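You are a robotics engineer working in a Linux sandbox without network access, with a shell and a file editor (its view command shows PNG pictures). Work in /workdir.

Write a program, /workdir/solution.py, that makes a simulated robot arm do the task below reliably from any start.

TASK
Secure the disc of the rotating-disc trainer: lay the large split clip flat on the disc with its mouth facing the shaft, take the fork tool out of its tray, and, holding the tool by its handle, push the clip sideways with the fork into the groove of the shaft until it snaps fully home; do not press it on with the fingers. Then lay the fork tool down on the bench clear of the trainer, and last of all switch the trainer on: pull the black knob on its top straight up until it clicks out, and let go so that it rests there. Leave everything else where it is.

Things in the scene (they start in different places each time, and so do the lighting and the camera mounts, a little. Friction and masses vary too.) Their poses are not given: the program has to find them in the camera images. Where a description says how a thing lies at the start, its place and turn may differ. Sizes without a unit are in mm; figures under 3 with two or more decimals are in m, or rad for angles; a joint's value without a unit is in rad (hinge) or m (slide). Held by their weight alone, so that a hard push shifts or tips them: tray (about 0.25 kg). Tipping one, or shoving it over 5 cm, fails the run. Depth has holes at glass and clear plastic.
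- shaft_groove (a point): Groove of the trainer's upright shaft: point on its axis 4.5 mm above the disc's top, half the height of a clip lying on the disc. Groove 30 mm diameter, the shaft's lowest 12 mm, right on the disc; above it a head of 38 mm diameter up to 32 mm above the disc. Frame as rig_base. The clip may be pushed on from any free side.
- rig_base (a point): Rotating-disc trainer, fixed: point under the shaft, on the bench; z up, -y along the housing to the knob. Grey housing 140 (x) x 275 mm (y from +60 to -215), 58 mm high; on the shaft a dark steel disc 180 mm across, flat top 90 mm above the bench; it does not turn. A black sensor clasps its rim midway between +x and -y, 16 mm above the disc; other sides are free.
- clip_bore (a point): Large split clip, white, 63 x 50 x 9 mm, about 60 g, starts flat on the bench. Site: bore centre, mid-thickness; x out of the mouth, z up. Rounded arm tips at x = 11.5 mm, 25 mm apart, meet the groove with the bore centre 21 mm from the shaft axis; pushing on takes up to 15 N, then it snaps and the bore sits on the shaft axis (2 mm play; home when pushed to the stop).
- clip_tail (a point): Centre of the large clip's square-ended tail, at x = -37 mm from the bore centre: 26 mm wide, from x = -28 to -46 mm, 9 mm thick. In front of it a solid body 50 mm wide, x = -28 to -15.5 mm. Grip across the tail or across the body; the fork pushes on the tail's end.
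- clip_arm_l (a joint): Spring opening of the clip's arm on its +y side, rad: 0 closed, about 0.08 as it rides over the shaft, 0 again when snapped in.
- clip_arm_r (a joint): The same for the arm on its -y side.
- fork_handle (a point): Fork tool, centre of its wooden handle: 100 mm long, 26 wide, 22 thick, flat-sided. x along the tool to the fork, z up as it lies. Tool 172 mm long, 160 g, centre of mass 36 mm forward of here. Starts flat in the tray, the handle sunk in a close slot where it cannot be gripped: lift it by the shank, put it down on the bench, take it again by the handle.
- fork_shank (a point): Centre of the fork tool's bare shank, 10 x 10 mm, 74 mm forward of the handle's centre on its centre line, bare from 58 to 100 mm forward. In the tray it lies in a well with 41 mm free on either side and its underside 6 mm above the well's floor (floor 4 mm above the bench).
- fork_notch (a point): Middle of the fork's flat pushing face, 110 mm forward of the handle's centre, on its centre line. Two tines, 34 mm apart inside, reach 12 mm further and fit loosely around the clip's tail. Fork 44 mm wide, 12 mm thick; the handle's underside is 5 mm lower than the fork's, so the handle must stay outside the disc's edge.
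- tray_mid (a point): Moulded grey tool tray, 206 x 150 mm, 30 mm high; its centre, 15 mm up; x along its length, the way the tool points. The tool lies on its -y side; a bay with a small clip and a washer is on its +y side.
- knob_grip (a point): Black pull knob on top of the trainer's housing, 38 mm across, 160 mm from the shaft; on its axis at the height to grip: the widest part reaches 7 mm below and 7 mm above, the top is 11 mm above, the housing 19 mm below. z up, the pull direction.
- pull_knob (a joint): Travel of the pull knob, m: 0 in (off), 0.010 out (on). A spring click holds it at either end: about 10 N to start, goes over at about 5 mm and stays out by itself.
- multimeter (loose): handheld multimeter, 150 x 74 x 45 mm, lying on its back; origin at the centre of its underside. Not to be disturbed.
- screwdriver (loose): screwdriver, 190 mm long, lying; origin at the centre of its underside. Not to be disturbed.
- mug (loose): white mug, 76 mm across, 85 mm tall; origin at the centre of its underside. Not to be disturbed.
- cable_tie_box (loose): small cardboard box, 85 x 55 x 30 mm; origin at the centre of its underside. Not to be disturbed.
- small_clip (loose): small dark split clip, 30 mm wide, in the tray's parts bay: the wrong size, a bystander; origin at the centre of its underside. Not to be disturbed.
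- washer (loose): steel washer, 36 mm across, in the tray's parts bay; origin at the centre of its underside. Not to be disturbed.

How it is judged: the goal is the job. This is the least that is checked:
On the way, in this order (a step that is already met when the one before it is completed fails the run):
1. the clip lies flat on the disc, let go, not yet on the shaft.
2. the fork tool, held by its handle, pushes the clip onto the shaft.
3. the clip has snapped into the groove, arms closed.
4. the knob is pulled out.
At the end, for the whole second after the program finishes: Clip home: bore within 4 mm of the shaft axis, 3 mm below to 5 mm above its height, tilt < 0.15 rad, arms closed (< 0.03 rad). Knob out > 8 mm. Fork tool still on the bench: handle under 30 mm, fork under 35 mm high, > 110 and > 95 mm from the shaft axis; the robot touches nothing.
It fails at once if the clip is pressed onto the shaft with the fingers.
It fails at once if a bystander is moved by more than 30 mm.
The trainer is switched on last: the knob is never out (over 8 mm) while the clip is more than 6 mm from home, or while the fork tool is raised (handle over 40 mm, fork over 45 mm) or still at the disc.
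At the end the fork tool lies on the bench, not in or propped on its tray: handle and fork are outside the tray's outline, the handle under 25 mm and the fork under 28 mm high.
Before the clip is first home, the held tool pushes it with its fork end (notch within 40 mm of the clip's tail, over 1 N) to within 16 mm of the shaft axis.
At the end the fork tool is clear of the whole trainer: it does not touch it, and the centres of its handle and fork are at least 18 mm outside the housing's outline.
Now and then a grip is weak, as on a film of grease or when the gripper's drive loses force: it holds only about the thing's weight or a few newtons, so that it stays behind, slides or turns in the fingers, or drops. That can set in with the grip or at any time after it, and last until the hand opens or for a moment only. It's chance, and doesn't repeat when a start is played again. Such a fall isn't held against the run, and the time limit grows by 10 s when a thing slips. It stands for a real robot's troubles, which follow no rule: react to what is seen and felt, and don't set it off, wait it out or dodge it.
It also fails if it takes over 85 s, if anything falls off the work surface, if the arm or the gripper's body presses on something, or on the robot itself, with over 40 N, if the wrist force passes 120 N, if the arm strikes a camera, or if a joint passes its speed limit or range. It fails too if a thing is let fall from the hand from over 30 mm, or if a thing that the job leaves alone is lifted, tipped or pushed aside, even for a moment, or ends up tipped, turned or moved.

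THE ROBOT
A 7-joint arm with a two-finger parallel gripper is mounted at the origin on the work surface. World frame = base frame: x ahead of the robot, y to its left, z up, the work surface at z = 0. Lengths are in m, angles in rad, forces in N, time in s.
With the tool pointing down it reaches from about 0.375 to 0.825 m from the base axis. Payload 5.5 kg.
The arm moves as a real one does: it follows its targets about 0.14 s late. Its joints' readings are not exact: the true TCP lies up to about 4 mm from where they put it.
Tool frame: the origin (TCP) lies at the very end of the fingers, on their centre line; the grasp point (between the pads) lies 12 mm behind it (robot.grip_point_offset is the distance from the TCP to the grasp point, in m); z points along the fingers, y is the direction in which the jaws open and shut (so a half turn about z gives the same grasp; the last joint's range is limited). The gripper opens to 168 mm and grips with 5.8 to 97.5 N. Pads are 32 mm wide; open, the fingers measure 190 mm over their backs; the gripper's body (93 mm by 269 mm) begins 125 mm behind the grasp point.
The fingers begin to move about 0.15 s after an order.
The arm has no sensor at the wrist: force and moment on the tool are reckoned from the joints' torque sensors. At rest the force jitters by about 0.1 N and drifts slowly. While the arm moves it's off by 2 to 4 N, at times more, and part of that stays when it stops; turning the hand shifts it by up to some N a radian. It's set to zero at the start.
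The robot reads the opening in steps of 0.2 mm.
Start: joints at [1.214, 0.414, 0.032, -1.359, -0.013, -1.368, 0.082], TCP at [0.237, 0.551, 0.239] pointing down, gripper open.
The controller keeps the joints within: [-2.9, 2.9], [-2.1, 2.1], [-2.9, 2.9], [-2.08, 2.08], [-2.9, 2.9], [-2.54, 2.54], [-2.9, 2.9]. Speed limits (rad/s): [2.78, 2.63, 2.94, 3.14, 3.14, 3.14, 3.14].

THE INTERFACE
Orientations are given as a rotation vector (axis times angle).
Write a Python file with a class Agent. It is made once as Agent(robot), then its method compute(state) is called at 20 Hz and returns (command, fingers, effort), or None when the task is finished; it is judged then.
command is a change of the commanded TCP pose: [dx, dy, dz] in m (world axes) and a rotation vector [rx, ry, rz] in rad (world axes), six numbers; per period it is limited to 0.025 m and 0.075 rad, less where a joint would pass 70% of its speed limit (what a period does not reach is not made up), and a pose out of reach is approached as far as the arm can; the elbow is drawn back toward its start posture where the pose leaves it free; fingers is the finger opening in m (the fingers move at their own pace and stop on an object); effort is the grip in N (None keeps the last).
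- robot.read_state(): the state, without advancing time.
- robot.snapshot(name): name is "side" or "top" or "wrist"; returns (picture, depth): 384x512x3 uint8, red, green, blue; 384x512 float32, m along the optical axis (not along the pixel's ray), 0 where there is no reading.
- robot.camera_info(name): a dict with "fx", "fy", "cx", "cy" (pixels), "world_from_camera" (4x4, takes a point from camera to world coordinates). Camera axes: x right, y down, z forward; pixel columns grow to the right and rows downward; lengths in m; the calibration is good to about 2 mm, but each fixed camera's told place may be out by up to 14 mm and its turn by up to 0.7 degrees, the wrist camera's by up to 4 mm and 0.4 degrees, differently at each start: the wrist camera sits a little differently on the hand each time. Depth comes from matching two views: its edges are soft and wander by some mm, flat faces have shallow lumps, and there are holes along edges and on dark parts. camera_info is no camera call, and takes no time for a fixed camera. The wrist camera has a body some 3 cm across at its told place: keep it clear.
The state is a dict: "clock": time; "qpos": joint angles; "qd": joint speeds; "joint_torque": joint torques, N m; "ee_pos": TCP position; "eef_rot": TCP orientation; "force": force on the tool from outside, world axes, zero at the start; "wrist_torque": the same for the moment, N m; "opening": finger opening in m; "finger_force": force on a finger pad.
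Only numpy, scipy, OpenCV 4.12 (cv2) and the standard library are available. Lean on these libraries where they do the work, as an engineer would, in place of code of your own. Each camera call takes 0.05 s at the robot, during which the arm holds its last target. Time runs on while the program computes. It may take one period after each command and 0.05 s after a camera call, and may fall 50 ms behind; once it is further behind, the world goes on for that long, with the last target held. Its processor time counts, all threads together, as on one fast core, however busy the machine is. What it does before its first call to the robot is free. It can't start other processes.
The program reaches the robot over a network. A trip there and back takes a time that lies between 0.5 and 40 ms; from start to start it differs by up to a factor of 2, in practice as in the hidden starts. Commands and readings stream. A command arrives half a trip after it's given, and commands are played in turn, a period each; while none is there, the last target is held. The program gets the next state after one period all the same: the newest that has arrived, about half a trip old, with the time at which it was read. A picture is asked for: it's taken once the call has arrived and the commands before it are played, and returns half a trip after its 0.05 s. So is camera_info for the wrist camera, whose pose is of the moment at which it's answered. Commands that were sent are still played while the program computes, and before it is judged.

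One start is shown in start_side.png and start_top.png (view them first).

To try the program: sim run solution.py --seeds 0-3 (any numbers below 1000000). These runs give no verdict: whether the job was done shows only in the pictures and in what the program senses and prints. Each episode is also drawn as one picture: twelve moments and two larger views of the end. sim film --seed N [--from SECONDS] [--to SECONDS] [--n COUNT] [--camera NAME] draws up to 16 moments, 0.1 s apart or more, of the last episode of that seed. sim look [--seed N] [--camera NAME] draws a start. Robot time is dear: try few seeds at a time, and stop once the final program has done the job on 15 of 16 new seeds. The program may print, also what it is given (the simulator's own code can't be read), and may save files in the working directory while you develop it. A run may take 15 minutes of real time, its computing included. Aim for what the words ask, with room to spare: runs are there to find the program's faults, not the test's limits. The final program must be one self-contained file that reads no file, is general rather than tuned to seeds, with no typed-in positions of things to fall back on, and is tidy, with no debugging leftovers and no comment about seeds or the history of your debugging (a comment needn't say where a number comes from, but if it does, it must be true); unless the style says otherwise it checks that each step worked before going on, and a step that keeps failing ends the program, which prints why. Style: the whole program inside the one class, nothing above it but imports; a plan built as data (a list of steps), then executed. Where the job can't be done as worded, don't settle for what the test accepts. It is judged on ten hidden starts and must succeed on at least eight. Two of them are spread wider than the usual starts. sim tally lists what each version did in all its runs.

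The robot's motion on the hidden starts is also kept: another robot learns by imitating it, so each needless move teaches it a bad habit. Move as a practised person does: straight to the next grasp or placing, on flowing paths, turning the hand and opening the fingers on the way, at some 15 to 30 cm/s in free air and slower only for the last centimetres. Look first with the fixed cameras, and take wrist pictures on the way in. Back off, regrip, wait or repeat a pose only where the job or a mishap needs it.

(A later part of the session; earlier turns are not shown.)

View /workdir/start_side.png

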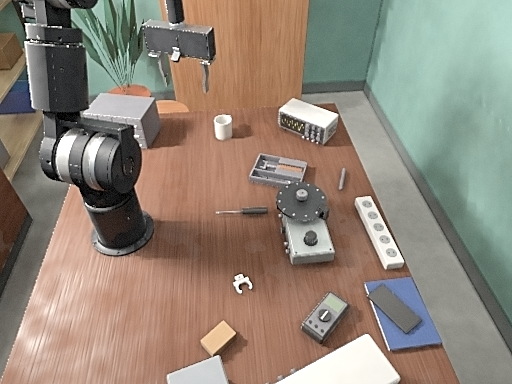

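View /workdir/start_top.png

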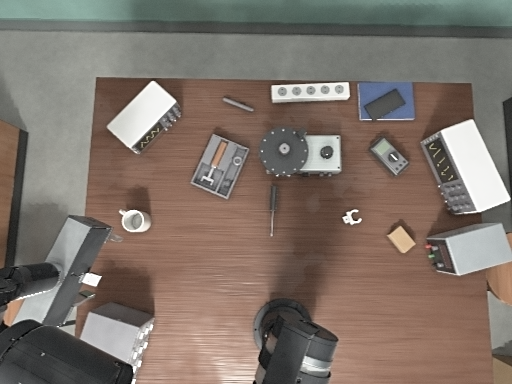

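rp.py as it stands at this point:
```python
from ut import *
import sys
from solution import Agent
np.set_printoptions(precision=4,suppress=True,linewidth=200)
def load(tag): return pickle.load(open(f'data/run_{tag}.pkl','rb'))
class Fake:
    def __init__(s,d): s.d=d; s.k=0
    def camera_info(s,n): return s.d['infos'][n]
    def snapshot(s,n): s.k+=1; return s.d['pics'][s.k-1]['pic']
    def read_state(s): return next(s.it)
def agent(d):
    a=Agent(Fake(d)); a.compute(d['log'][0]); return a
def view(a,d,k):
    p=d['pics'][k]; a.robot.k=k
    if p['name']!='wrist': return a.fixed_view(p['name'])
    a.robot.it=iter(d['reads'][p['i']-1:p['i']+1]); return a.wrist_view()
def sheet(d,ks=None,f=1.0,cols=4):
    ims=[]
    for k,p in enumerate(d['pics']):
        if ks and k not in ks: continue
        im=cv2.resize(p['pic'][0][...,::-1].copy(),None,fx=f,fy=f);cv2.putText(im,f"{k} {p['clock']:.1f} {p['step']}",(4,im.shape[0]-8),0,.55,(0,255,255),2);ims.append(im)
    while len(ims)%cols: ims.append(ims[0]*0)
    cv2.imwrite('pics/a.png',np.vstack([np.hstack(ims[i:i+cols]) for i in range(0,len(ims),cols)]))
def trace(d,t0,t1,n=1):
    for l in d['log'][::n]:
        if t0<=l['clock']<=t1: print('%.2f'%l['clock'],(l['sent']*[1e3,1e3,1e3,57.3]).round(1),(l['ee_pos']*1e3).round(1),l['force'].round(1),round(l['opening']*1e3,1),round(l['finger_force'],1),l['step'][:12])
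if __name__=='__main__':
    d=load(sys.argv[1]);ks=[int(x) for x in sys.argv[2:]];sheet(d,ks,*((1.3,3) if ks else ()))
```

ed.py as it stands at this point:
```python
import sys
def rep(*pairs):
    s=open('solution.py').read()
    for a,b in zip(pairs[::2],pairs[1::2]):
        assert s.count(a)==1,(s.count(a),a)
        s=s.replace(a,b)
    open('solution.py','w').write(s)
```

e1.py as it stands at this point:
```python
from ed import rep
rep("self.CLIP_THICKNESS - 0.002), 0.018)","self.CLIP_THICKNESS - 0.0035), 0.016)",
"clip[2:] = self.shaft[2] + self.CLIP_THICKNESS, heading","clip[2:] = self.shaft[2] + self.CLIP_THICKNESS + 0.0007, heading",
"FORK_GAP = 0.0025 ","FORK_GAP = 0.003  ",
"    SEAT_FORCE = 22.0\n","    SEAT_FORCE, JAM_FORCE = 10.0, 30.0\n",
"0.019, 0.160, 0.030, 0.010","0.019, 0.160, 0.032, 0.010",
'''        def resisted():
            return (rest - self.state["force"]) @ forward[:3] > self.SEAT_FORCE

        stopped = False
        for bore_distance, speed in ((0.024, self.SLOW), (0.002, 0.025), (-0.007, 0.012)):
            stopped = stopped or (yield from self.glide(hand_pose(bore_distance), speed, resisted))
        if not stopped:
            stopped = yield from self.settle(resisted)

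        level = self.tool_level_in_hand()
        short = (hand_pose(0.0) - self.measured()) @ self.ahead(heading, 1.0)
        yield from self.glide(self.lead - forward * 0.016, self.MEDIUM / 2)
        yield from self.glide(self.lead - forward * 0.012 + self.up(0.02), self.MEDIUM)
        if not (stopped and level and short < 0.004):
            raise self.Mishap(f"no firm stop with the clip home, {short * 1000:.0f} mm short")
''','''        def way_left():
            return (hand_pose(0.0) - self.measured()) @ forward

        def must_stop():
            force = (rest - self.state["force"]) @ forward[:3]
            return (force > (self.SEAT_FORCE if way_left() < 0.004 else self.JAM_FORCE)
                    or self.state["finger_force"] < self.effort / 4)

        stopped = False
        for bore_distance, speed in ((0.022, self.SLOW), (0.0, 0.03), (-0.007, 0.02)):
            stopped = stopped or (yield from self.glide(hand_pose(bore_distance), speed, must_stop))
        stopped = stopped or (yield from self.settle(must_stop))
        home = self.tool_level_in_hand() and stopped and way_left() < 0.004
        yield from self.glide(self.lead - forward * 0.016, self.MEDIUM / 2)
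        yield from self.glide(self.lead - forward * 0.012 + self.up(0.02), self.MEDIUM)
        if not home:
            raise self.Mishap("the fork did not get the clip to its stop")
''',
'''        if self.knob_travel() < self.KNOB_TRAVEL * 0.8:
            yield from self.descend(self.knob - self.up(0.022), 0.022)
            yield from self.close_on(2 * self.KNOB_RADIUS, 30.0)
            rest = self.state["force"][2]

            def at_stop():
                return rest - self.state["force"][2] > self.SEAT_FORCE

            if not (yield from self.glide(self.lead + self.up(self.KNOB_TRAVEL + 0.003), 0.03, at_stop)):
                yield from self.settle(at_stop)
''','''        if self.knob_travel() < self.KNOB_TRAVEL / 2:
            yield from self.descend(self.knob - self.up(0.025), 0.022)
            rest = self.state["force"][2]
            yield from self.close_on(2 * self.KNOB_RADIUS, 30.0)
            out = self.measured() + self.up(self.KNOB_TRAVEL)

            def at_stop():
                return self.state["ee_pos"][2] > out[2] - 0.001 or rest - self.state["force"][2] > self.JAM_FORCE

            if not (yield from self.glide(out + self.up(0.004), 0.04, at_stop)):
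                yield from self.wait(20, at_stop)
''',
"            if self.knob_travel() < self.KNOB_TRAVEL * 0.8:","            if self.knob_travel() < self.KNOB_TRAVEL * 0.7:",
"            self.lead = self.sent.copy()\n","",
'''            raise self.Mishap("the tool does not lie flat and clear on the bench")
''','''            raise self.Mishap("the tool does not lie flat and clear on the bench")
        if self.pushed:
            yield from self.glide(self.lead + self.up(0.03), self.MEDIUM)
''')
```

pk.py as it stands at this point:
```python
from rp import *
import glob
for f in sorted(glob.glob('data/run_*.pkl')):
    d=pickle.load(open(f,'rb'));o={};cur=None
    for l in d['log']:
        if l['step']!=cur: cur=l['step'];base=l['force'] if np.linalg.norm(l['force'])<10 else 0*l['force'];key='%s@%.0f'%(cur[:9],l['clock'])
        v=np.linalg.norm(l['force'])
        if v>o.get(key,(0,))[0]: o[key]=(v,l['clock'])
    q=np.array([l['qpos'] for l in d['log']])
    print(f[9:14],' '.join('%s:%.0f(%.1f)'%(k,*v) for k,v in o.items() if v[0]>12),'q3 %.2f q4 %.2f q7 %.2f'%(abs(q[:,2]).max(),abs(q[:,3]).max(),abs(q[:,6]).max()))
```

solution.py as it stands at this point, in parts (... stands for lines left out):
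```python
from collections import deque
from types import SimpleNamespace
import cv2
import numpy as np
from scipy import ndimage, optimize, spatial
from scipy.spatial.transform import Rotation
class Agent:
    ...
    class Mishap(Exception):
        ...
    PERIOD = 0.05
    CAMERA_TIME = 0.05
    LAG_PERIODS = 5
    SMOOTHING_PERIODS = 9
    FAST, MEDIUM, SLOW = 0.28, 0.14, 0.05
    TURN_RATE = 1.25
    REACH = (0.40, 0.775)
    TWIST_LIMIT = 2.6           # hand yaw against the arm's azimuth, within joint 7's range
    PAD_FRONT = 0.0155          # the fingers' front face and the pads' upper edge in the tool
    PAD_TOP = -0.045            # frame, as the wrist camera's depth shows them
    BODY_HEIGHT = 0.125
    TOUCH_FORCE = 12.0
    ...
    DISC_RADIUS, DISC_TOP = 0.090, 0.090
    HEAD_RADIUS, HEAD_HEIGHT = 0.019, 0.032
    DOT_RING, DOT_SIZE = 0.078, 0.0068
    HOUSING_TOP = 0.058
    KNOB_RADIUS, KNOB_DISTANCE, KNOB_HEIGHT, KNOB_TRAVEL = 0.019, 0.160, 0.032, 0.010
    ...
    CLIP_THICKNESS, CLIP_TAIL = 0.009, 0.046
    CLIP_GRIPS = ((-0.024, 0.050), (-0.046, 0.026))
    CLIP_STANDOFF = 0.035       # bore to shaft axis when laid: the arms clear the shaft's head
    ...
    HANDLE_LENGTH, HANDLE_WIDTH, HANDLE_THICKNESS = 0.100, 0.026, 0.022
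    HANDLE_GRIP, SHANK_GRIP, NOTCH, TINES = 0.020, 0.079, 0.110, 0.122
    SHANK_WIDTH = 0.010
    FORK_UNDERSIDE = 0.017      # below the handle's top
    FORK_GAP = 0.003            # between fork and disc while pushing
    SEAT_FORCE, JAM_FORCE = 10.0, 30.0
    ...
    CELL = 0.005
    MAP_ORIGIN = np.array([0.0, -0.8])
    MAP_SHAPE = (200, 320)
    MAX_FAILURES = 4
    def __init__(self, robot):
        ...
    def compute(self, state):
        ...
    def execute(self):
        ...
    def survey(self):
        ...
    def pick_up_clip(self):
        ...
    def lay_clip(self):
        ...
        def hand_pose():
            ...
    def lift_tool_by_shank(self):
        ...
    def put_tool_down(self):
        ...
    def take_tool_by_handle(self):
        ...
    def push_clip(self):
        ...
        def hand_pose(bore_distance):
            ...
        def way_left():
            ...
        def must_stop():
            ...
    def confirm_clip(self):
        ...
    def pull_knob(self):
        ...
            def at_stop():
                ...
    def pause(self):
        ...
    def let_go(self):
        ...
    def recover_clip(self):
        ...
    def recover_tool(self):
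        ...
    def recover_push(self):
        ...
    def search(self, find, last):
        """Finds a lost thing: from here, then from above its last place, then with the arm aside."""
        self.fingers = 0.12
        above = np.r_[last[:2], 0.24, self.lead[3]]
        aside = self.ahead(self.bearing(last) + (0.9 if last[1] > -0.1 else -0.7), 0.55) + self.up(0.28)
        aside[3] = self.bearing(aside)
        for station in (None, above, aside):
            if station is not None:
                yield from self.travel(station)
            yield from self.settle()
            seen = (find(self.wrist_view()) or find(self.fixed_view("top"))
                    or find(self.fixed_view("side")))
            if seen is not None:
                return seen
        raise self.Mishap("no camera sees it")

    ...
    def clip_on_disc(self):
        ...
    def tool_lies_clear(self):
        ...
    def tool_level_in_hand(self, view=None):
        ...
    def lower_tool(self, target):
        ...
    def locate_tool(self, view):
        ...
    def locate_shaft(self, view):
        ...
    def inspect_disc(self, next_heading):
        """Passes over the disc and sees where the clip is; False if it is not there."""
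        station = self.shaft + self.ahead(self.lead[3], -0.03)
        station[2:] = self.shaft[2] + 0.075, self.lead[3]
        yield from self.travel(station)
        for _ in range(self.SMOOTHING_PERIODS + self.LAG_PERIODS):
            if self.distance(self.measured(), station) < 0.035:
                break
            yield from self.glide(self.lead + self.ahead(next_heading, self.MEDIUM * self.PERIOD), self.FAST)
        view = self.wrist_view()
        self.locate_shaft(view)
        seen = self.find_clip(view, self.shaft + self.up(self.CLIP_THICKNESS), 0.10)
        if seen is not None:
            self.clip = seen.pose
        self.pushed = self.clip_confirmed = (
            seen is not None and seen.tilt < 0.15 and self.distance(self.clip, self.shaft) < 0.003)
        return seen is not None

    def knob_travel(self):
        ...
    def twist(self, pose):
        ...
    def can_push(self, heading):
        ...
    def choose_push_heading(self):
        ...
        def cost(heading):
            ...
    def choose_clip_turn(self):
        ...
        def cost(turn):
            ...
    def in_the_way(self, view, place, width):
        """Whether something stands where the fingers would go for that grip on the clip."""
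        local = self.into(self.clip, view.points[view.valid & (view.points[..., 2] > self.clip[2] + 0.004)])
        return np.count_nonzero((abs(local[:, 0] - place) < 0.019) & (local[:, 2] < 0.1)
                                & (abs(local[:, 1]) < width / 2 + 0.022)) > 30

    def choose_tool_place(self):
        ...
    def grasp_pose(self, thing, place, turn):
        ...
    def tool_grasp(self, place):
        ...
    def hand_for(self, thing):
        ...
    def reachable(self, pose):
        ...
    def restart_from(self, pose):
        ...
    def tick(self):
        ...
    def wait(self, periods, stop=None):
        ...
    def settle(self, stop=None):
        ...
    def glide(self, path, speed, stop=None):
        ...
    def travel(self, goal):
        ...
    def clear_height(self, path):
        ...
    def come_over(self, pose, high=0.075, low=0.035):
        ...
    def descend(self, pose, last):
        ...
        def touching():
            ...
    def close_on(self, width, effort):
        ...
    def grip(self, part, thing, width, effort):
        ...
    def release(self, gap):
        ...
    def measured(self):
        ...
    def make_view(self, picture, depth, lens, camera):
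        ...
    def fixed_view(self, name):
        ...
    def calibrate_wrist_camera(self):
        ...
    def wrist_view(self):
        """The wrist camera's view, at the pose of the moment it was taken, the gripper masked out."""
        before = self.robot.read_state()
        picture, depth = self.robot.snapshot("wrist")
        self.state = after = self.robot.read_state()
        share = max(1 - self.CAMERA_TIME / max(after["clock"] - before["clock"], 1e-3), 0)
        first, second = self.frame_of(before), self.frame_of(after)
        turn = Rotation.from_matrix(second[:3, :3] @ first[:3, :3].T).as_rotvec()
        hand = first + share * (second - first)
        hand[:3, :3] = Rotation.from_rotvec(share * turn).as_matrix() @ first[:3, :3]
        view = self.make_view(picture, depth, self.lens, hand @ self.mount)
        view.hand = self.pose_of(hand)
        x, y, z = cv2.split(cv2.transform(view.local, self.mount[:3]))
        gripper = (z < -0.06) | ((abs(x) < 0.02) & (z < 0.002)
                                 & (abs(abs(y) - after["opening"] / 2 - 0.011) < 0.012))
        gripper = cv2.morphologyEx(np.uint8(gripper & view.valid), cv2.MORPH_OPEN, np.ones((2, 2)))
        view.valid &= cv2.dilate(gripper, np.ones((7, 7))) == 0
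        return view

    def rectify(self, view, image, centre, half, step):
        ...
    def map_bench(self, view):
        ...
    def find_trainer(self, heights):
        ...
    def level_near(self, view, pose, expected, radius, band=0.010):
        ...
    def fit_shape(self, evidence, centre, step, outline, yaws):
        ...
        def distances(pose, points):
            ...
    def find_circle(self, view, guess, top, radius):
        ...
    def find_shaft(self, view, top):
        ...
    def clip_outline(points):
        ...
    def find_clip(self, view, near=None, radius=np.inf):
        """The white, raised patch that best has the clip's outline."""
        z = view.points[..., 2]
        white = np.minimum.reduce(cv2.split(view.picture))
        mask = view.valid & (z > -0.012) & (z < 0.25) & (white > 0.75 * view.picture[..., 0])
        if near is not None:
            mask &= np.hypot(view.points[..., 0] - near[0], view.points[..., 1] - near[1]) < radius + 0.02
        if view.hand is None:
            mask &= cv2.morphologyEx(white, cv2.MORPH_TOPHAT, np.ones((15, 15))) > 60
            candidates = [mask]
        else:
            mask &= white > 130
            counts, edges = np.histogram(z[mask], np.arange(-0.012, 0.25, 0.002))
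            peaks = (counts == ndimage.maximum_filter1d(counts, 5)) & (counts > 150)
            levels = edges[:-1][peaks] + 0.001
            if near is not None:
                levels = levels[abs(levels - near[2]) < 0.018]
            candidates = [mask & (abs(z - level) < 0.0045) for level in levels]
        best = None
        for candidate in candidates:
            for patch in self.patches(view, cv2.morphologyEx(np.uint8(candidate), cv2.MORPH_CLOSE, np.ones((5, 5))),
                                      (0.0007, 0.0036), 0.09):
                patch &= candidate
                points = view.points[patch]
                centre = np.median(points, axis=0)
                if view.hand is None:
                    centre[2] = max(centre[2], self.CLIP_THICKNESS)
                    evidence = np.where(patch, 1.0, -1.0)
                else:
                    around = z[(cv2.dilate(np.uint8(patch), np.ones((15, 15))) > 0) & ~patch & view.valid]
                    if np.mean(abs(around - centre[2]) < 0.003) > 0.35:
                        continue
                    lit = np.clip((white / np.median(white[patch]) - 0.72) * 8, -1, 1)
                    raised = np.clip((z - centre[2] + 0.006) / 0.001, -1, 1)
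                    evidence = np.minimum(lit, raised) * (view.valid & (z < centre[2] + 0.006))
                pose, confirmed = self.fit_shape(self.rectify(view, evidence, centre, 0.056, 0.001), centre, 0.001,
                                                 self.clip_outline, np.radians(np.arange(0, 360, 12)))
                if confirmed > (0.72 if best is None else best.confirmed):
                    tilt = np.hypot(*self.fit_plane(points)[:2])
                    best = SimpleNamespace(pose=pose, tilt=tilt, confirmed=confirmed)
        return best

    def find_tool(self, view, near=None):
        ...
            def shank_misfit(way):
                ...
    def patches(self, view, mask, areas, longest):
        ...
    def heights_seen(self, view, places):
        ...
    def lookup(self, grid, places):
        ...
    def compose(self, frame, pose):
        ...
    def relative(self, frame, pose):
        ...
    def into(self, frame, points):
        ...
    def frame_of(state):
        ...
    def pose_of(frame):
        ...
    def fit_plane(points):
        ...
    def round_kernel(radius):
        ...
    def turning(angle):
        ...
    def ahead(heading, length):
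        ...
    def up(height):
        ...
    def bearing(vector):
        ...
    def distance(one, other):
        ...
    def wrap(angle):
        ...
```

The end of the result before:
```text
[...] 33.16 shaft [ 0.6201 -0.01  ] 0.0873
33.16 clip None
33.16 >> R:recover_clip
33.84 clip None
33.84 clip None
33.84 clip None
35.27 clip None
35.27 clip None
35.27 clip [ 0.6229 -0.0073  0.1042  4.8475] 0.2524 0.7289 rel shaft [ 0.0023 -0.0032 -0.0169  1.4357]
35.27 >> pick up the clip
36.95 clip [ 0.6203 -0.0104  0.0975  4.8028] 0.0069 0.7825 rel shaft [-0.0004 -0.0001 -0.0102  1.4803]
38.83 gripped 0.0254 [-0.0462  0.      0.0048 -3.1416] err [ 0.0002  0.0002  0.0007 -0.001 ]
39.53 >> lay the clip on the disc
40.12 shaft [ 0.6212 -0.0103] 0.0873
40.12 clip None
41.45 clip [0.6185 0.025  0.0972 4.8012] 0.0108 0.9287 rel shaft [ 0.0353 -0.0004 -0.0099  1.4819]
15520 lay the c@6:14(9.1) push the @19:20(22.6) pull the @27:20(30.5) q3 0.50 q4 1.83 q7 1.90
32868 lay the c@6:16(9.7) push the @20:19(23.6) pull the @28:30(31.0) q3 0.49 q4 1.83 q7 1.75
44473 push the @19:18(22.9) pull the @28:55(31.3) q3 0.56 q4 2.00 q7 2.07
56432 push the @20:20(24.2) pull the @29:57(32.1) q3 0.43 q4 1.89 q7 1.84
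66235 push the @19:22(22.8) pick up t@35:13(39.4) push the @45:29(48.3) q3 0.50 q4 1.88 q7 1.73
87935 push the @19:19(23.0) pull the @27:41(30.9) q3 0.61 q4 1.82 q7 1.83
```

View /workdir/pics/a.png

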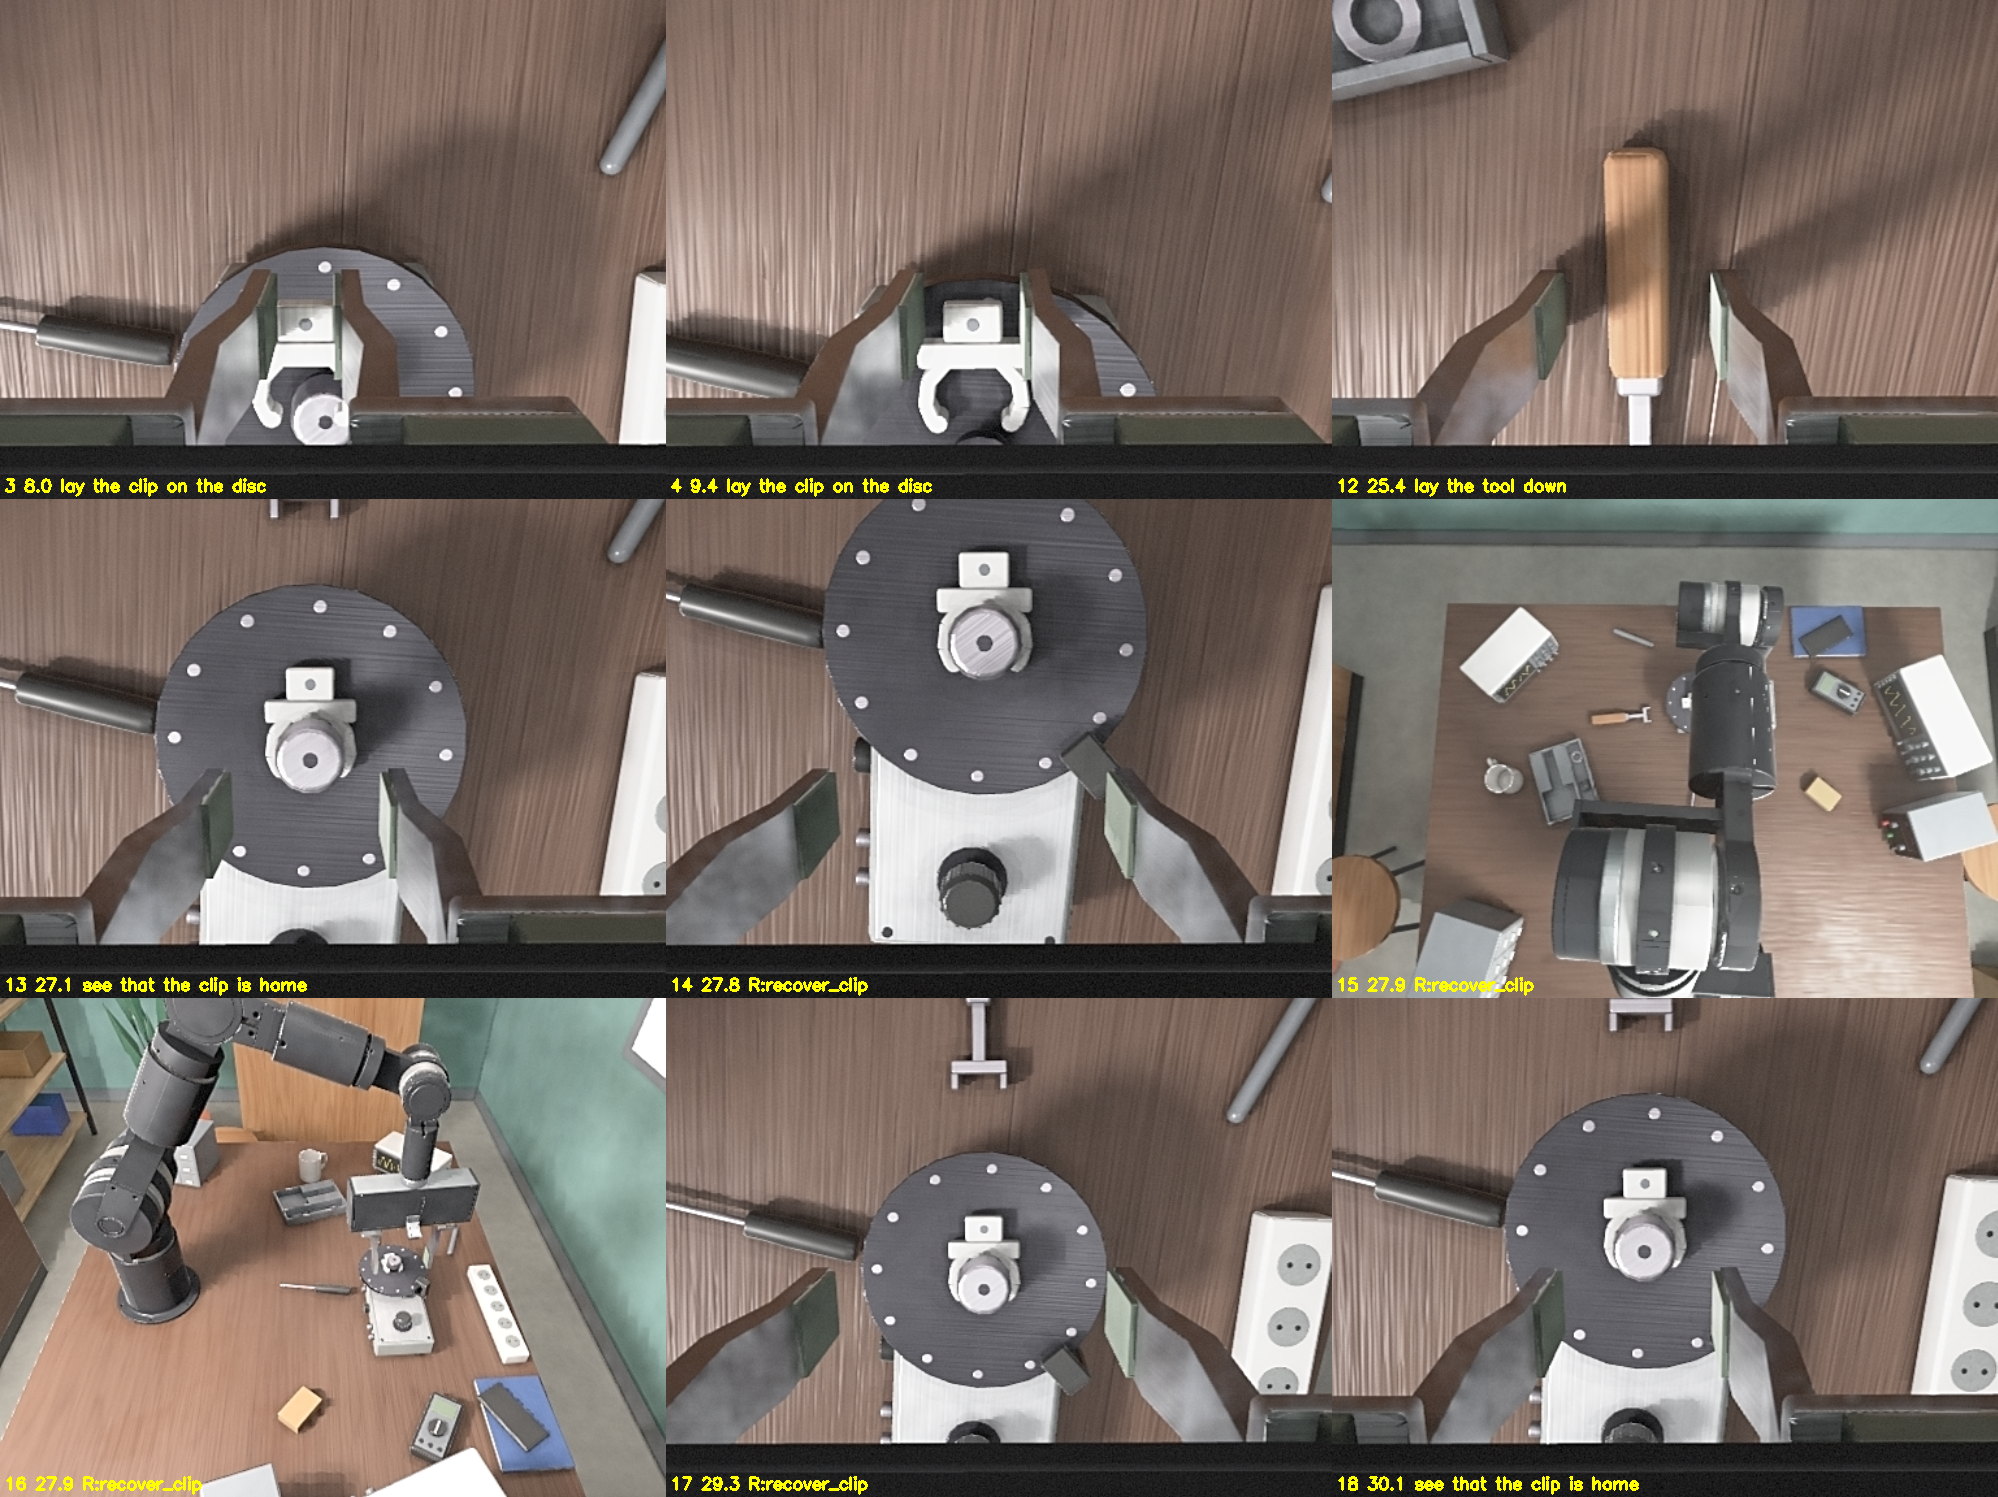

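```bash
cd /workdir; cat > t1.py <<'E'
from rp import *
d=load('66235');a=agent(d)
ims=[]
fs=a.fit_shape
def f(ev,*k):
    r=fs(ev,*k);ims.append(cv2.resize(np.uint8(127+127*ev),None,fx=3,fy=3,interpolation=0));print(' fit',r);return r
a.fit_shape=f
zs=[]
for k,near in((3,[.615,.0,.155]),(13,[.62,-.01,.097]),(14,[.62,-.01,.097]),(2,[.37,-.22,.007])):
    v=view(a,d,k);print(k,a.find_clip(v,np.r_[near,0],.1))
    z=zimg(v.points,v.valid,near[2]-.02,near[2]+.02);zs.append(z)
cv2.imwrite('pics/a.png',cv2.resize(np.vstack([np.hstack(zs[:2]),np.hstack(zs[2:])]),None,fx=1.6,fy=1.6,interpolation=0))
trace(load('56432'),30.8,32.5)
E
python3 t1.py
```

View /workdir/pics/a.png

```text
3 None
 fit (array([ 0.6196, -0.01  ,  0.0969,  4.7931]), np.float64(0.6745164003364171))
13 None
 fit (array([ 0.6194, -0.0099,  0.0971,  4.7832]), np.float64(0.6814431610400035))
14 None
 fit (array([ 0.3707, -0.2195,  0.0073,  2.8125]), np.float64(0.9246803163574543))
2 namespace(pose=array([ 0.3707, -0.2195,  0.0073,  2.8125]), tilt=np.float64(0.015303642715042871), confirmed=np.float64(0.9246803163574543))
30.84 [ 598.9 -170.    64.1   89.9] [ 599.3 -169.1   64.7] [ 0.4 -0.1 -0.1] 66.0 0.0 pull the kno
30.89 [ 598.9 -170.    64.1   89.9] [ 599.2 -169.3   64.6] [ 0.3 -0.2  0.2] 66.0 0.0 pull the kno
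30.94 [ 598.9 -170.    64.1   89.9] [ 599.2 -169.5   64.5] [ 0.5 -0.5  0.2] 66.0 0.0 pull the kno
30.99 [ 598.9 -170.    64.1   89.9] [ 599.1 -169.6   64.4] [ 0.3 -0.6  0.1] 65.6 0.0 pull the kno
31.04 [ 598.9 -170.    64.1   89.9] [ 599.  -169.6   64.4] [ 0.3 -0.5 -0.1] 60.0 0.0 pull the kno
31.09 [ 598.9 -170.    64.1   89.9] [ 599.  -169.7   64.3] [ 0.4 -0.4  0.1] 50.8 0.0 pull the kno
31.14 [ 598.9 -170.    64.1   89.9] [ 598.9 -169.7   64.2] [ 0.4 -0.4 -0.1] 40.6 0.0 pull the kno
31.19 [ 598.9 -170.    64.1   89.9] [ 598.6 -169.7   64.1] [-5.5  2.6 12.5] 37.2 30.0 pull the kno
31.24 [ 598.9 -170.    64.1   89.9] [ 598.6 -169.7   64.1] [-5.3  2.6 15.4] 37.2 30.0 pull the kno
31.29 [ 598.9 -170.    64.1   89.9] [ 598.6 -169.7   64.1] [-6.7  3.  16.8] 37.2 30.0 pull the kno
31.34 [ 598.9 -170.    64.3   89.9] [ 598.7 -169.7   64.1] [-7.9  3.4 18.3] 37.2 30.0 pull the kno
31.39 [ 598.9 -170.    64.7   89.9] [ 598.7 -169.7   64. ] [-9.   3.9 19.6] 37.2 30.0 pull the kno
31.44 [ 598.9 -169.9   65.5   89.9] [ 598.7 -169.8   64. ] [-10.2   4.5  21.2] 37.2 30.0 pull the kno
31.49 [ 598.8 -169.9   66.7   89.9] [ 598.7 -169.8   64. ] [-11.3   4.9  22.7] 37.2 30.0 pull the kno
31.54 [ 598.8 -169.9   68.3   89.9] [ 598.7 -169.8   64. ] [-12.5   5.4  23.9] 37.2 30.0 pull the kno
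31.59 [ 598.8 -169.9   70.1   89.9] [ 598.7 -169.8   64. ] [-12.3   5.5  24.8] 37.2 30.0 pull the kno
31.64 [ 598.7 -169.8   72.    89.9] [ 598.7 -169.7   64.1] [-8.9  4.  16.6] 37.2 30.0 pull the kno
31.69 [ 598.7 -169.8   73.8   89.9] [ 598.6 -169.7   64.3] [-5.1  0.4 -4.7] 37.2 30.0 pull the kno
31.74 [ 598.7 -169.8   75.4   89.9] [ 598.6 -169.7   64.7] [ 0.  -1.1 -8.4] 37.2 30.0 pull the kno
31.79 [ 598.7 -169.8   76.6   89.9] [ 598.5 -169.6   65.5] [ 6.5 -2.3 -8.2] 37.2 30.0 pull the kno
31.84 [ 598.7 -169.7   77.4   89.9] [ 598.5 -169.6   67.2] [ 7.5 -2.2 -6. ] 37.2 30.0 pull the kno
31.89 [ 598.6 -169.7   77.9   89.9] [ 598.5 -169.7   69.6] [ 4.3 -1.7 -1.1] 37.2 30.0 pull the kno
31.94 [ 598.6 -169.7   78.    89.9] [ 598.5 -169.7   71.9] [ 1.8 -1.4  3.8] 37.2 30.0 pull the kno
31.99 [ 598.6 -169.7   75.    89.9] [ 598.6 -169.6   74. ] [ 1.7 -0.6  5.9] 37.2 30.0 pull the kno
32.04 [ 598.6 -169.7   75.    89.9] [ 598.5 -169.6   75. ] [  4.8  -7.6 -56.3] 37.2 30.0 pull the kno
32.09 [ 598.6 -169.7   75.    89.9] [ 598.5 -169.5   75. ] [  6.3  -9.7 -56.3] 37.2 30.0 pull the kno
32.14 [ 598.6 -169.7   75.    89.9] [ 598.5 -169.5   75. ] [  5.8  -8.3 -54. ] 37.2 30.0 pull the kno
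32.19 [ 598.6 -169.7   75.    89.9] [ 598.5 -169.5   75. ] [  1.9  -4.9 -32.9] 37.6 13.7 pull the kno
32.24 [ 598.6 -169.7   75.    89.9] [ 598.5 -169.6   75.1] [-2.9  0.4 -3.6] 43.4 0.0 pull the kno
32.29 [ 598.6 -169.7   75.    89.9] [ 598.6 -169.6   75.2] [-0.7  0.4 -2.2] 52.4 0.0 pull the kno
32.34 [ 598.6 -169.7   75.1   89.9] [ 598.7 -169.5   75.2] [-0.3 -0.  -1.7] 60.6 0.0 pull the kno
32.39 [ 598.6 -169.7   75.7   89.9] [ 598.8 -169.4   75.2] [-0.3 -0.1 -1.4] 63.6 0.0 pull the kno
32.44 [ 598.6 -169.7   77.3   89.9] [ 598.8 -169.3   75.2] [-0.6 -0.1 -0.9] 64.6 0.0 pull the kno
32.49 [ 598.6 -169.7   80.    89.9] [ 598.9 -169.2   75.1] [-0.9 -0.2 -0.8] 65.0 0.0 pull the kno
```

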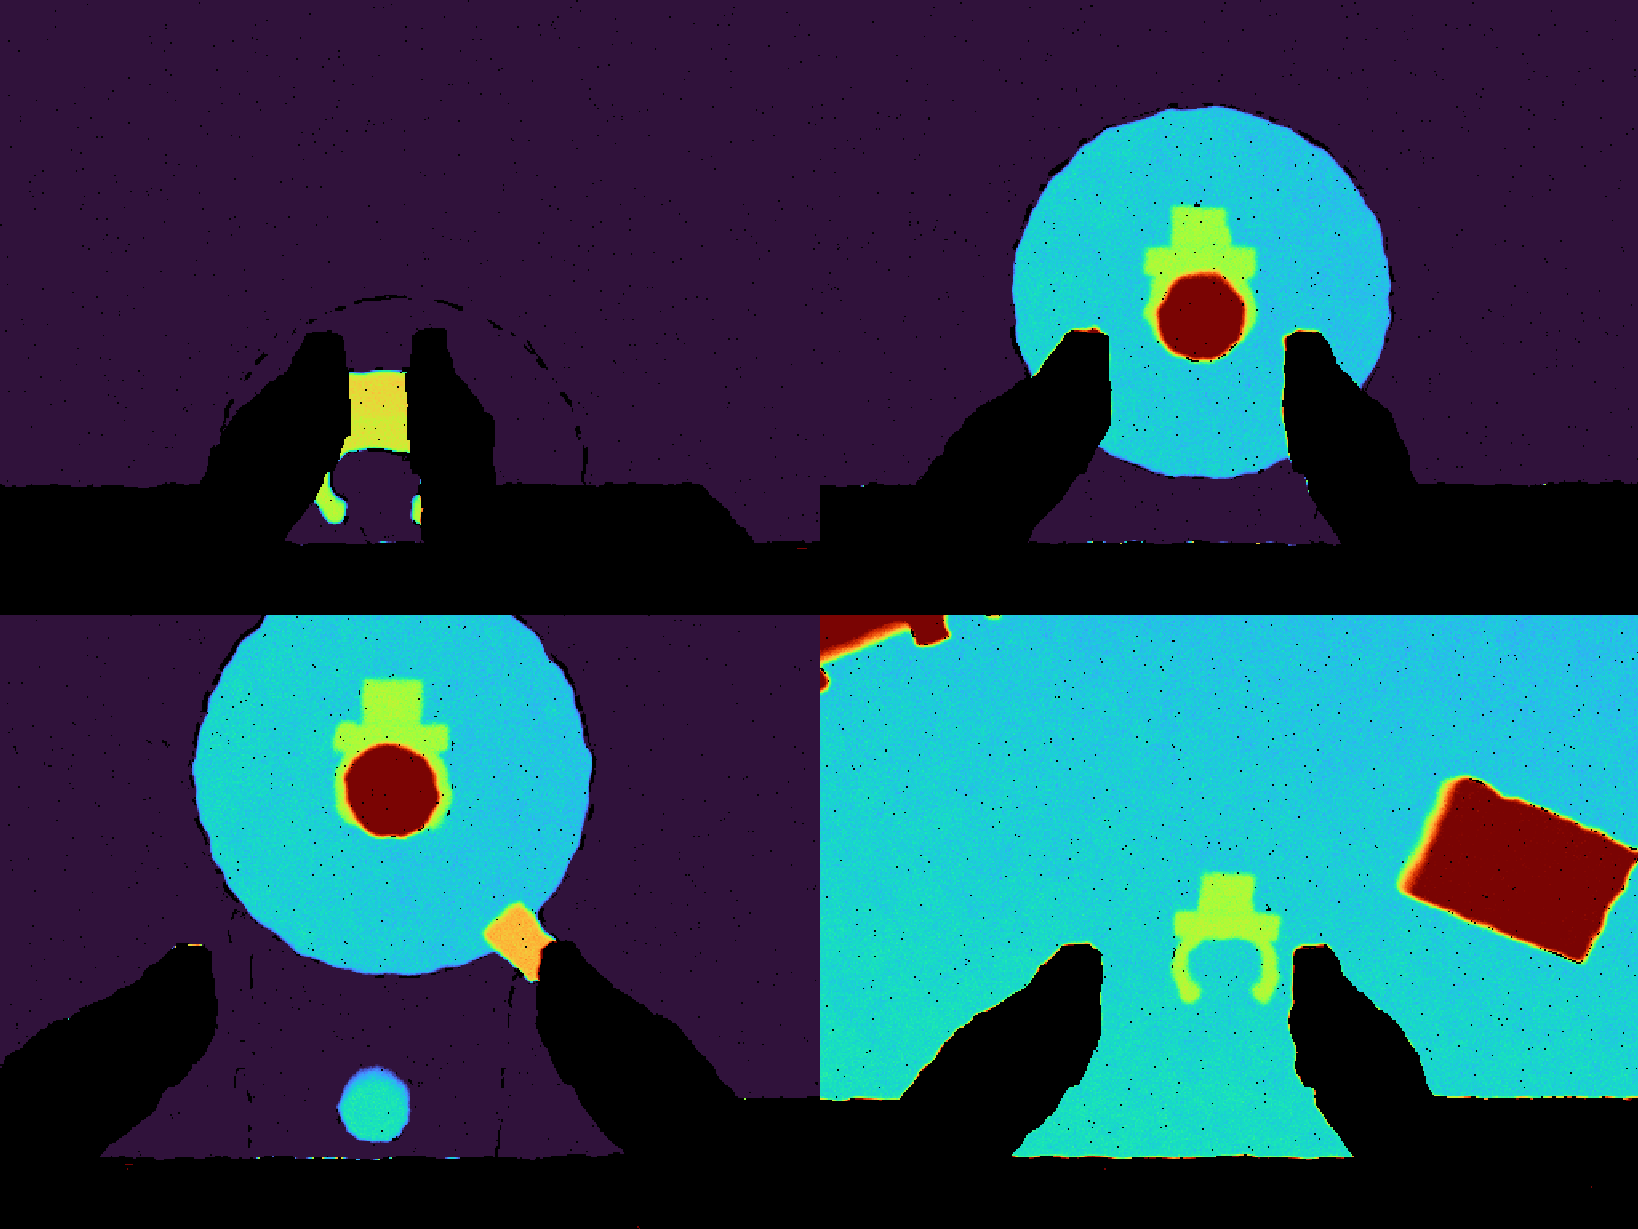

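```bash
cd /workdir; cat > e1.py <<'E'
from ed import rep
rep('''                    lit = np.clip((white / np.median(white[patch]) - 0.72) * 8, -1, 1)
                    raised = np.clip((z - centre[2] + 0.006) / 0.001, -1, 1)
                    evidence = np.minimum(lit, raised) * (view.valid & (z < centre[2] + 0.006))
''','''                    lit = np.clip((white / np.median(white[patch]) - 0.6) * 6, 0, 1)
                    raised = np.clip((z - centre[2] + 0.005) / 0.001, -1, 1)
                    covered = cv2.dilate(np.uint8(view.valid & (z > centre[2] + 0.008)), np.ones((5, 5))) > 0
                    evidence = np.minimum(lit, raised) * (view.valid & ~covered)
''',
"mask &= white > 130","mask &= white > 115",
"(0.0007, 0.0036), 0.09","(0.0005, 0.0036), 0.09",
"cv2.dilate(gripper, np.ones((7, 7)))","cv2.dilate(gripper, np.ones((9, 9)))",
'''        local = self.into(self.clip, view.points[view.valid & (view.points[..., 2] > self.clip[2] + 0.004)])
        return np.count_nonzero((abs(local[:, 0] - place) < 0.019) & (local[:, 2] < 0.1)
                                & (abs(local[:, 1]) < width / 2 + 0.022)) > 30
''','''        higher = cv2.erode(np.uint8(view.valid & (view.points[..., 2] > self.clip[2] + 0.003)), np.ones((4, 4)))
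        along, across, _ = self.into(self.clip, view.points[higher > 0]).T
        return np.count_nonzero((abs(along - place) < 0.019) & (abs(across) < width / 2 + 0.022)) > 10
''',
'''self.state["ee_pos"][2] > out[2] - 0.001 or rest''','''self.state["ee_pos"][2] > out[2] - 0.002 or rest''',
'''self.glide(out + self.up(0.004), 0.04, at_stop)''','''self.glide(out, 0.03, at_stop)''',
"self.close_on(2 * self.KNOB_RADIUS, 30.0)","self.close_on(2 * self.KNOB_RADIUS, 25.0)",
'''        """Finds a lost thing: from here, then from above its last place, then with the arm aside."""
        self.fingers = 0.12
        above = np.r_[last[:2], 0.24, self.lead[3]]
        aside = self.ahead(self.bearing(last) + (0.9 if last[1] > -0.1 else -0.7), 0.55) + self.up(0.28)
        aside[3] = self.bearing(aside)
        for station in (None, above, aside):
            if station is not None:
                yield from self.travel(self.reachable(station))
            yield from self.settle()
            seen = (find(self.wrist_view()) or find(self.fixed_view("top"))
                    or find(self.fixed_view("side")))
            if seen is not None:
                return seen
'''.replace("self.travel(self.reachable(station))","self.travel(station)"),
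'''        """Finds a lost thing with the wrist camera, looking where the fixed cameras show it.
        If they do not, looks from high above its last place, then moves the arm out of their view."""
        aside = self.ahead(self.bearing(last) + (0.8 if last[1] > -0.1 else -0.7), 0.55)
        stations = [np.r_[last[:2], 0.26], np.r_[aside[:2], 0.28]]
        hinted = False
        while True:
            yield from self.settle()
            if seen := find(self.wrist_view()):
                return seen
            hint = None if hinted else find(self.fixed_view("top")) or find(self.fixed_view("side"))
            hinted = hint is not None
            if not hinted and not stations:
                break
            self.fingers = 0.09
            station = hint.pose[:3] + (0, 0, 0.09) if hinted else stations.pop(0)
            yield from self.travel(np.r_[station, self.bearing(station) + self.twist(self.lead)])
''')
E
python3 e1.py; cat > t2.py <<'E'
from rp import *
import glob,time
for f in sorted(glob.glob('data/run_*.pkl')):
    d=pickle.load(open(f,'rb'));a=agent(d);print(f)
    for k,p in enumerate(d['pics']):
        if p['name']!='wrist' or k<2: continue
        v=view(a,d,k);t=time.process_time();c=a.find_clip(v);t=time.process_time()-t
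        if c or 'clip' in p['step'] and 'push' not in p['step']:
            w=''
            if c and 'pick' in p['step']: a.clip=c.pose;w=[a.in_the_way(v,*g) for g in a.CLIP_GRIPS]
            print('  ',k,p['step'][:14],c and (c.pose,round(float(c.tilt),3),round(float(c.confirmed),2)),round(t,2),w)
E
OMP_NUM_THREADS=1 python3 t2.py; grep -h -E " (clip|shaft|knob) " data/run_15520.txt data/run_32868.txt data/run_44473.txt data/run_56432.txt data/run_87935.txt
```

```text
data/run_15520.pkl
   2 pick up the cl (array([ 0.5035, -0.3027,  0.0064,  4.8771]), 0.009, 0.95) 0.05 [np.False_, np.False_]
   3 lay the clip o (array([0.6428, 0.0269, 0.16  , 4.5532]), 0.012, 0.92) 0.17 
   4 lay the clip o (array([0.6447, 0.04  , 0.097 , 4.5333]), 0.005, 0.95) 0.09 
   7 put the tool o (array([0.5703, 0.4082, 0.0015, 2.4923]), 0.014, 0.9) 0.1 
   13 see that the c (array([0.6392, 0.0061, 0.0964, 4.5361]), 0.015, 0.94) 0.09 
data/run_32868.pkl
   2 pick up the cl (array([ 0.4435, -0.3504,  0.007 ,  5.3829]), 0.017, 0.95) 0.04 [np.False_, np.False_]
   3 lay the clip o (array([0.6316, 0.0471, 0.1588, 4.7229]), 0.013, 0.92) 0.13 
   4 lay the clip o (array([0.6312, 0.067 , 0.0972, 4.7129]), 0.01, 0.95) 0.1 
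   12 lay the tool d (array([0.5225, 0.3561, 0.0284, 4.3471]), 0.014, 0.78) 0.05 
   13 see that the c (array([0.6329, 0.033 , 0.0969, 4.7019]), 0.012, 0.94) 0.14 
data/run_44473.pkl
   2 pick up the cl (array([ 0.3186, -0.2745,  0.0078,  2.1479]), 0.015, 0.95) 0.05 [np.False_, np.False_]
   3 lay the clip o (array([0.6196, 0.0641, 0.16  , 4.458 ]), 0.023, 0.9) 0.1 
   4 lay the clip o (array([0.6287, 0.0742, 0.0974, 4.5264]), 0.006, 0.95) 0.13 
   13 see that the c (array([0.624 , 0.0402, 0.0971, 4.5491]), 0.013, 0.94) 0.19 
   14 pull the knob (array([ 0.8862, -0.0865,  0.0315,  0.9003]), 0.11, 0.77) 0.07 
data/run_56432.pkl
   2 pick up the cl (array([ 0.4435, -0.2896,  0.0065,  1.1246]), 0.01, 0.95) 0.05 [np.False_, np.False_]
   3 lay the clip o (array([0.6182, 0.0047, 0.1593, 4.7456]), 0.013, 0.91) 0.14 
   4 lay the clip o (array([0.6071, 0.0229, 0.0969, 4.7047]), 0.011, 0.95) 0.08 
   7 put the tool o (array([0.4512, 0.3672, 0.0013, 3.8067]), 0.081, 0.89) 0.04 
   11 lay the tool d (array([0.4737, 0.3171, 0.0288, 4.4316]), 0.01, 0.81) 0.05 
   13 see that the c (array([ 0.6084, -0.013 ,  0.0966,  4.7108]), 0.008, 0.94) 0.1 
data/run_66235.pkl
   2 pick up the cl (array([ 0.3712, -0.2194,  0.0073,  2.8177]), 0.016, 0.95) 0.05 [np.False_, np.False_]
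   3 lay the clip o (array([0.612 , 0.0257, 0.1587, 4.6821]), 0.062, 0.85) 0.1 
   4 lay the clip o (array([0.6159, 0.025 , 0.0972, 4.809 ]), 0.013, 0.95) 0.05 
   5 lift the tool  (array([0.4055, 0.5109, 0.0023, 4.8253]), 0.009, 0.78) 0.14 
   13 see that the c (array([ 0.6202, -0.0094,  0.0969,  4.8122]), 0.019, 0.93) 0.1 
   14 R:recover_clip (array([ 0.6204, -0.0093,  0.0971,  4.7997]), 0.008, 0.92) 0.1 
   17 R:recover_clip (array([ 0.6199, -0.0096,  0.097 ,  4.8164]), 0.02, 0.93) 0.14 
   18 see that the c (array([ 0.6202, -0.0097,  0.0973,  4.8113]), 0.011, 0.92) 0.28 
   19 R:recover_clip (array([ 0.6205, -0.0098,  0.0972,  4.805 ]), 0.012, 0.92) 0.15 
   22 R:recover_clip (array([ 0.6201, -0.0099,  0.097 ,  4.8132]), 0.009, 0.93) 0.29 
   25 see that the c (array([ 0.6195, -0.0103,  0.0961,  4.8083]), 0.022, 0.93) 0.27 
   26 R:recover_clip (array([ 0.6201, -0.0097,  0.0971,  4.7987]), 0.009, 0.92) 0.14 
   29 R:recover_clip (array([ 0.6199, -0.01  ,  0.0969,  4.816 ]), 0.02, 0.93) 0.29 
   32 pick up the cl (array([ 0.6204, -0.0098,  0.0975,  4.8033]), 0.008, 0.94) 0.29 [np.True_, np.False_]
   33 lay the clip o None 0.24 
   34 lay the clip o (array([0.6185, 0.0255, 0.0972, 4.8059]), 0.01, 0.95) 0.16 
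   35 take the tool  (array([0.5078, 0.3409, 0.0072, 0.2794]), 0.005, 0.75) 0.15 
   38 lay the tool d (array([0.508 , 0.3408, 0.008 , 0.2654]), 0.011, 0.76) 0.13 
   40 see that the c (array([ 0.6203, -0.0096,  0.0969,  4.788 ]), 0.016, 0.92) 0.15 
data/run_87935.pkl
   2 pick up the cl (array([ 0.4065, -0.2689,  0.0072,  3.8528]), 0.015, 0.94) 0.07 [np.False_, np.False_]
   3 lay the clip o (array([0.6078, 0.0063, 0.1572, 4.6195]), 0.01, 0.91) 0.29 
   4 lay the clip o (array([0.6018, 0.0157, 0.0971, 4.6094]), 0.003, 0.95) 0.16 
   9 push the clip  (array([0.4978, 0.3295, 0.0066, 6.1061]), 0.032, 0.78) 0.15 
   11 lay the tool d (array([0.5022, 0.3342, 0.0294, 4.5659]), 0.012, 0.8) 0.07 
   13 see that the c (array([ 0.5994, -0.0185,  0.0968,  4.6037]), 0.011, 0.94) 0.16 
0.00 clip [ 0.4989 -0.3037  0.009   4.8683] 0.1105 0.9216 rel shaft [-0.283   0.1873  0.081   1.4149]
4.12 clip [ 0.5033 -0.3026  0.0064  4.8733] 0.0092 0.9178 rel shaft [-0.2817  0.1842  0.0836  1.4099]
5.97 >> lay the clip on the disc
7.91 shaft [0.6383 0.0052] 0.0877
7.91 clip [0.6427 0.027  0.16   4.5487] 0.0121 0.8805 rel shaft [ 0.0222 -0.0008 -0.0724  1.7345]
9.35 clip [0.6445 0.0403 0.097  4.5275] 0.0042 0.9083 rel shaft [ 0.0356  0.0003 -0.0093  1.7556]
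18.68 >> push the clip home
25.56 >> see that the clip is home
27.04 shaft [0.6391 0.006 ] 0.0877
27.04 clip [0.639  0.006  0.0964 4.5344] 0.0125 0.8672 rel shaft [-0.      0.0001 -0.0087  1.7488]
27.88 knob [ 0.6286 -0.1506  0.0897  1.3898] 0.0006
31.81 knob [ 0.6289 -0.1518  0.0999  1.3898] 0.0107
0.00 clip [ 0.4418 -0.3517  0.009   5.3756] 0.1265 0.9321 rel shaft [-0.1779  0.3842  0.081   0.9075]
4.39 clip [ 0.4432 -0.3502  0.007   5.3828] 0.0161 0.9500 rel shaft [-0.1749  0.3834  0.083   0.9004]
6.24 >> lay the clip on the disc
8.48 shaft [0.6311 0.032 ] 0.0881
8.48 clip [0.6316 0.0475 0.1588 4.7249] 0.0134 0.8879 rel shaft [ 0.0155 -0.0007 -0.0707  1.5583]
9.99 clip [0.631  0.0675 0.0972 4.7123] 0.0105 0.9317 rel shaft [ 0.0355  0.     -0.0092  1.5708]
19.57 >> push the clip home
26.61 >> see that the clip is home
28.05 shaft [0.6337 0.0328] 0.0882
28.05 clip [0.6325 0.0331 0.097  4.6924] 0.0140 0.8662 rel shaft [ 0.0003  0.0012 -0.0087  1.5908]
28.91 knob [ 0.6344 -0.125   0.0894  1.5708] 0.0005
32.91 knob [ 0.6342 -0.125   0.1001  1.5708] 0.0105
0.00 clip [ 0.3132 -0.277   0.009   2.1547] 0.0824 0.9395 rel shaft [ 0.0912 -0.428   0.081  -2.1547]
4.38 clip [ 0.3183 -0.2744  0.0078  2.1448] 0.0155 0.9213 rel shaft [ 0.0959 -0.4214  0.0822 -2.1448]
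6.28 >> lay the clip on the disc
8.68 shaft [0.6241 0.0383] 0.0884
8.68 clip None
10.07 clip [0.6286 0.0737 0.0974 4.5318] 0.0104 0.9313 rel shaft [ 0.0357  0.0019 -0.009   1.7514]
18.80 >> push the clip home
26.38 >> see that the clip is home
27.93 shaft [0.6248 0.0403] 0.0885
27.93 clip [0.6238 0.0402 0.0971 4.5492] 0.0124 0.8750 rel shaft [-0.0003  0.001  -0.0086  1.734 ]
28.77 knob [ 0.6215 -0.1174  0.0893  1.9361] 0.0003
32.67 knob [ 0.6221 -0.1173  0.1004  1.9361] 0.0103
0.00 clip [ 0.4484 -0.2937  0.009   1.1307] 0.0699 0.9242 rel shaft [ 0.3207 -0.0386  0.081  -1.1307]
4.19 clip [ 0.4434 -0.29    0.0066  1.128 ] 0.0094 0.9449 rel shaft [ 0.3196 -0.0439  0.0834 -1.128 ]
6.09 >> lay the clip on the disc
8.73 shaft [ 0.6068 -0.0124] 0.0877
8.73 clip [0.6182 0.0047 0.1593 4.7428] 0.0125 0.8403 rel shaft [ 0.0168 -0.0118 -0.0716  1.5403]
10.23 clip [0.6069 0.0231 0.0969 4.7104] 0.0110 0.9261 rel shaft [ 0.0355  0.     -0.0092  1.5728]
19.91 >> push the clip home
27.19 >> see that the clip is home
28.63 shaft [ 0.6092 -0.0136] 0.0878
28.63 clip [ 0.6084 -0.0135  0.0966  4.7096] 0.0077 0.9247 rel shaft [ 0.0001  0.0008 -0.0088  1.5736]
29.49 knob [ 0.5989 -0.17    0.0891  1.5691] 0.0005
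33.39 knob [ 0.5988 -0.1703  0.0998  1.5691] 0.0105
0.00 clip [ 0.4121 -0.2709  0.009   3.8715] 0.2007 0.9167 rel shaft [-0.3148 -0.055   0.081   2.4117]
4.06 clip [ 0.4064 -0.2686  0.0072  3.8588] 0.0159 0.9273 rel shaft [-0.3169 -0.0535  0.0828  2.4244]
5.91 >> lay the clip on the disc
7.75 shaft [ 0.5991 -0.0196] 0.0878
7.75 clip [0.6078 0.0064 0.1572 4.6188] 0.0094 0.8773 rel shaft [ 0.0267 -0.0062 -0.0694  1.6644]
9.20 clip [0.6016 0.0162 0.0971 4.6068] 0.0012 0.9074 rel shaft [ 0.0358  0.0013 -0.0093  1.6764]
19.07 >> push the clip home
26.01 >> see that the clip is home
27.45 shaft [ 0.6005 -0.0183] 0.0880
27.45 clip [ 0.5996 -0.0182  0.0968  4.6154] 0.0091 0.8567 rel shaft [ 0.      0.0009 -0.0088  1.6678]
28.30 knob [ 0.6175 -0.1751  0.0889  1.481 ] 0.0004
32.20 knob [ 0.618  -0.1756  0.1001  1.481 ] 0.0106
```

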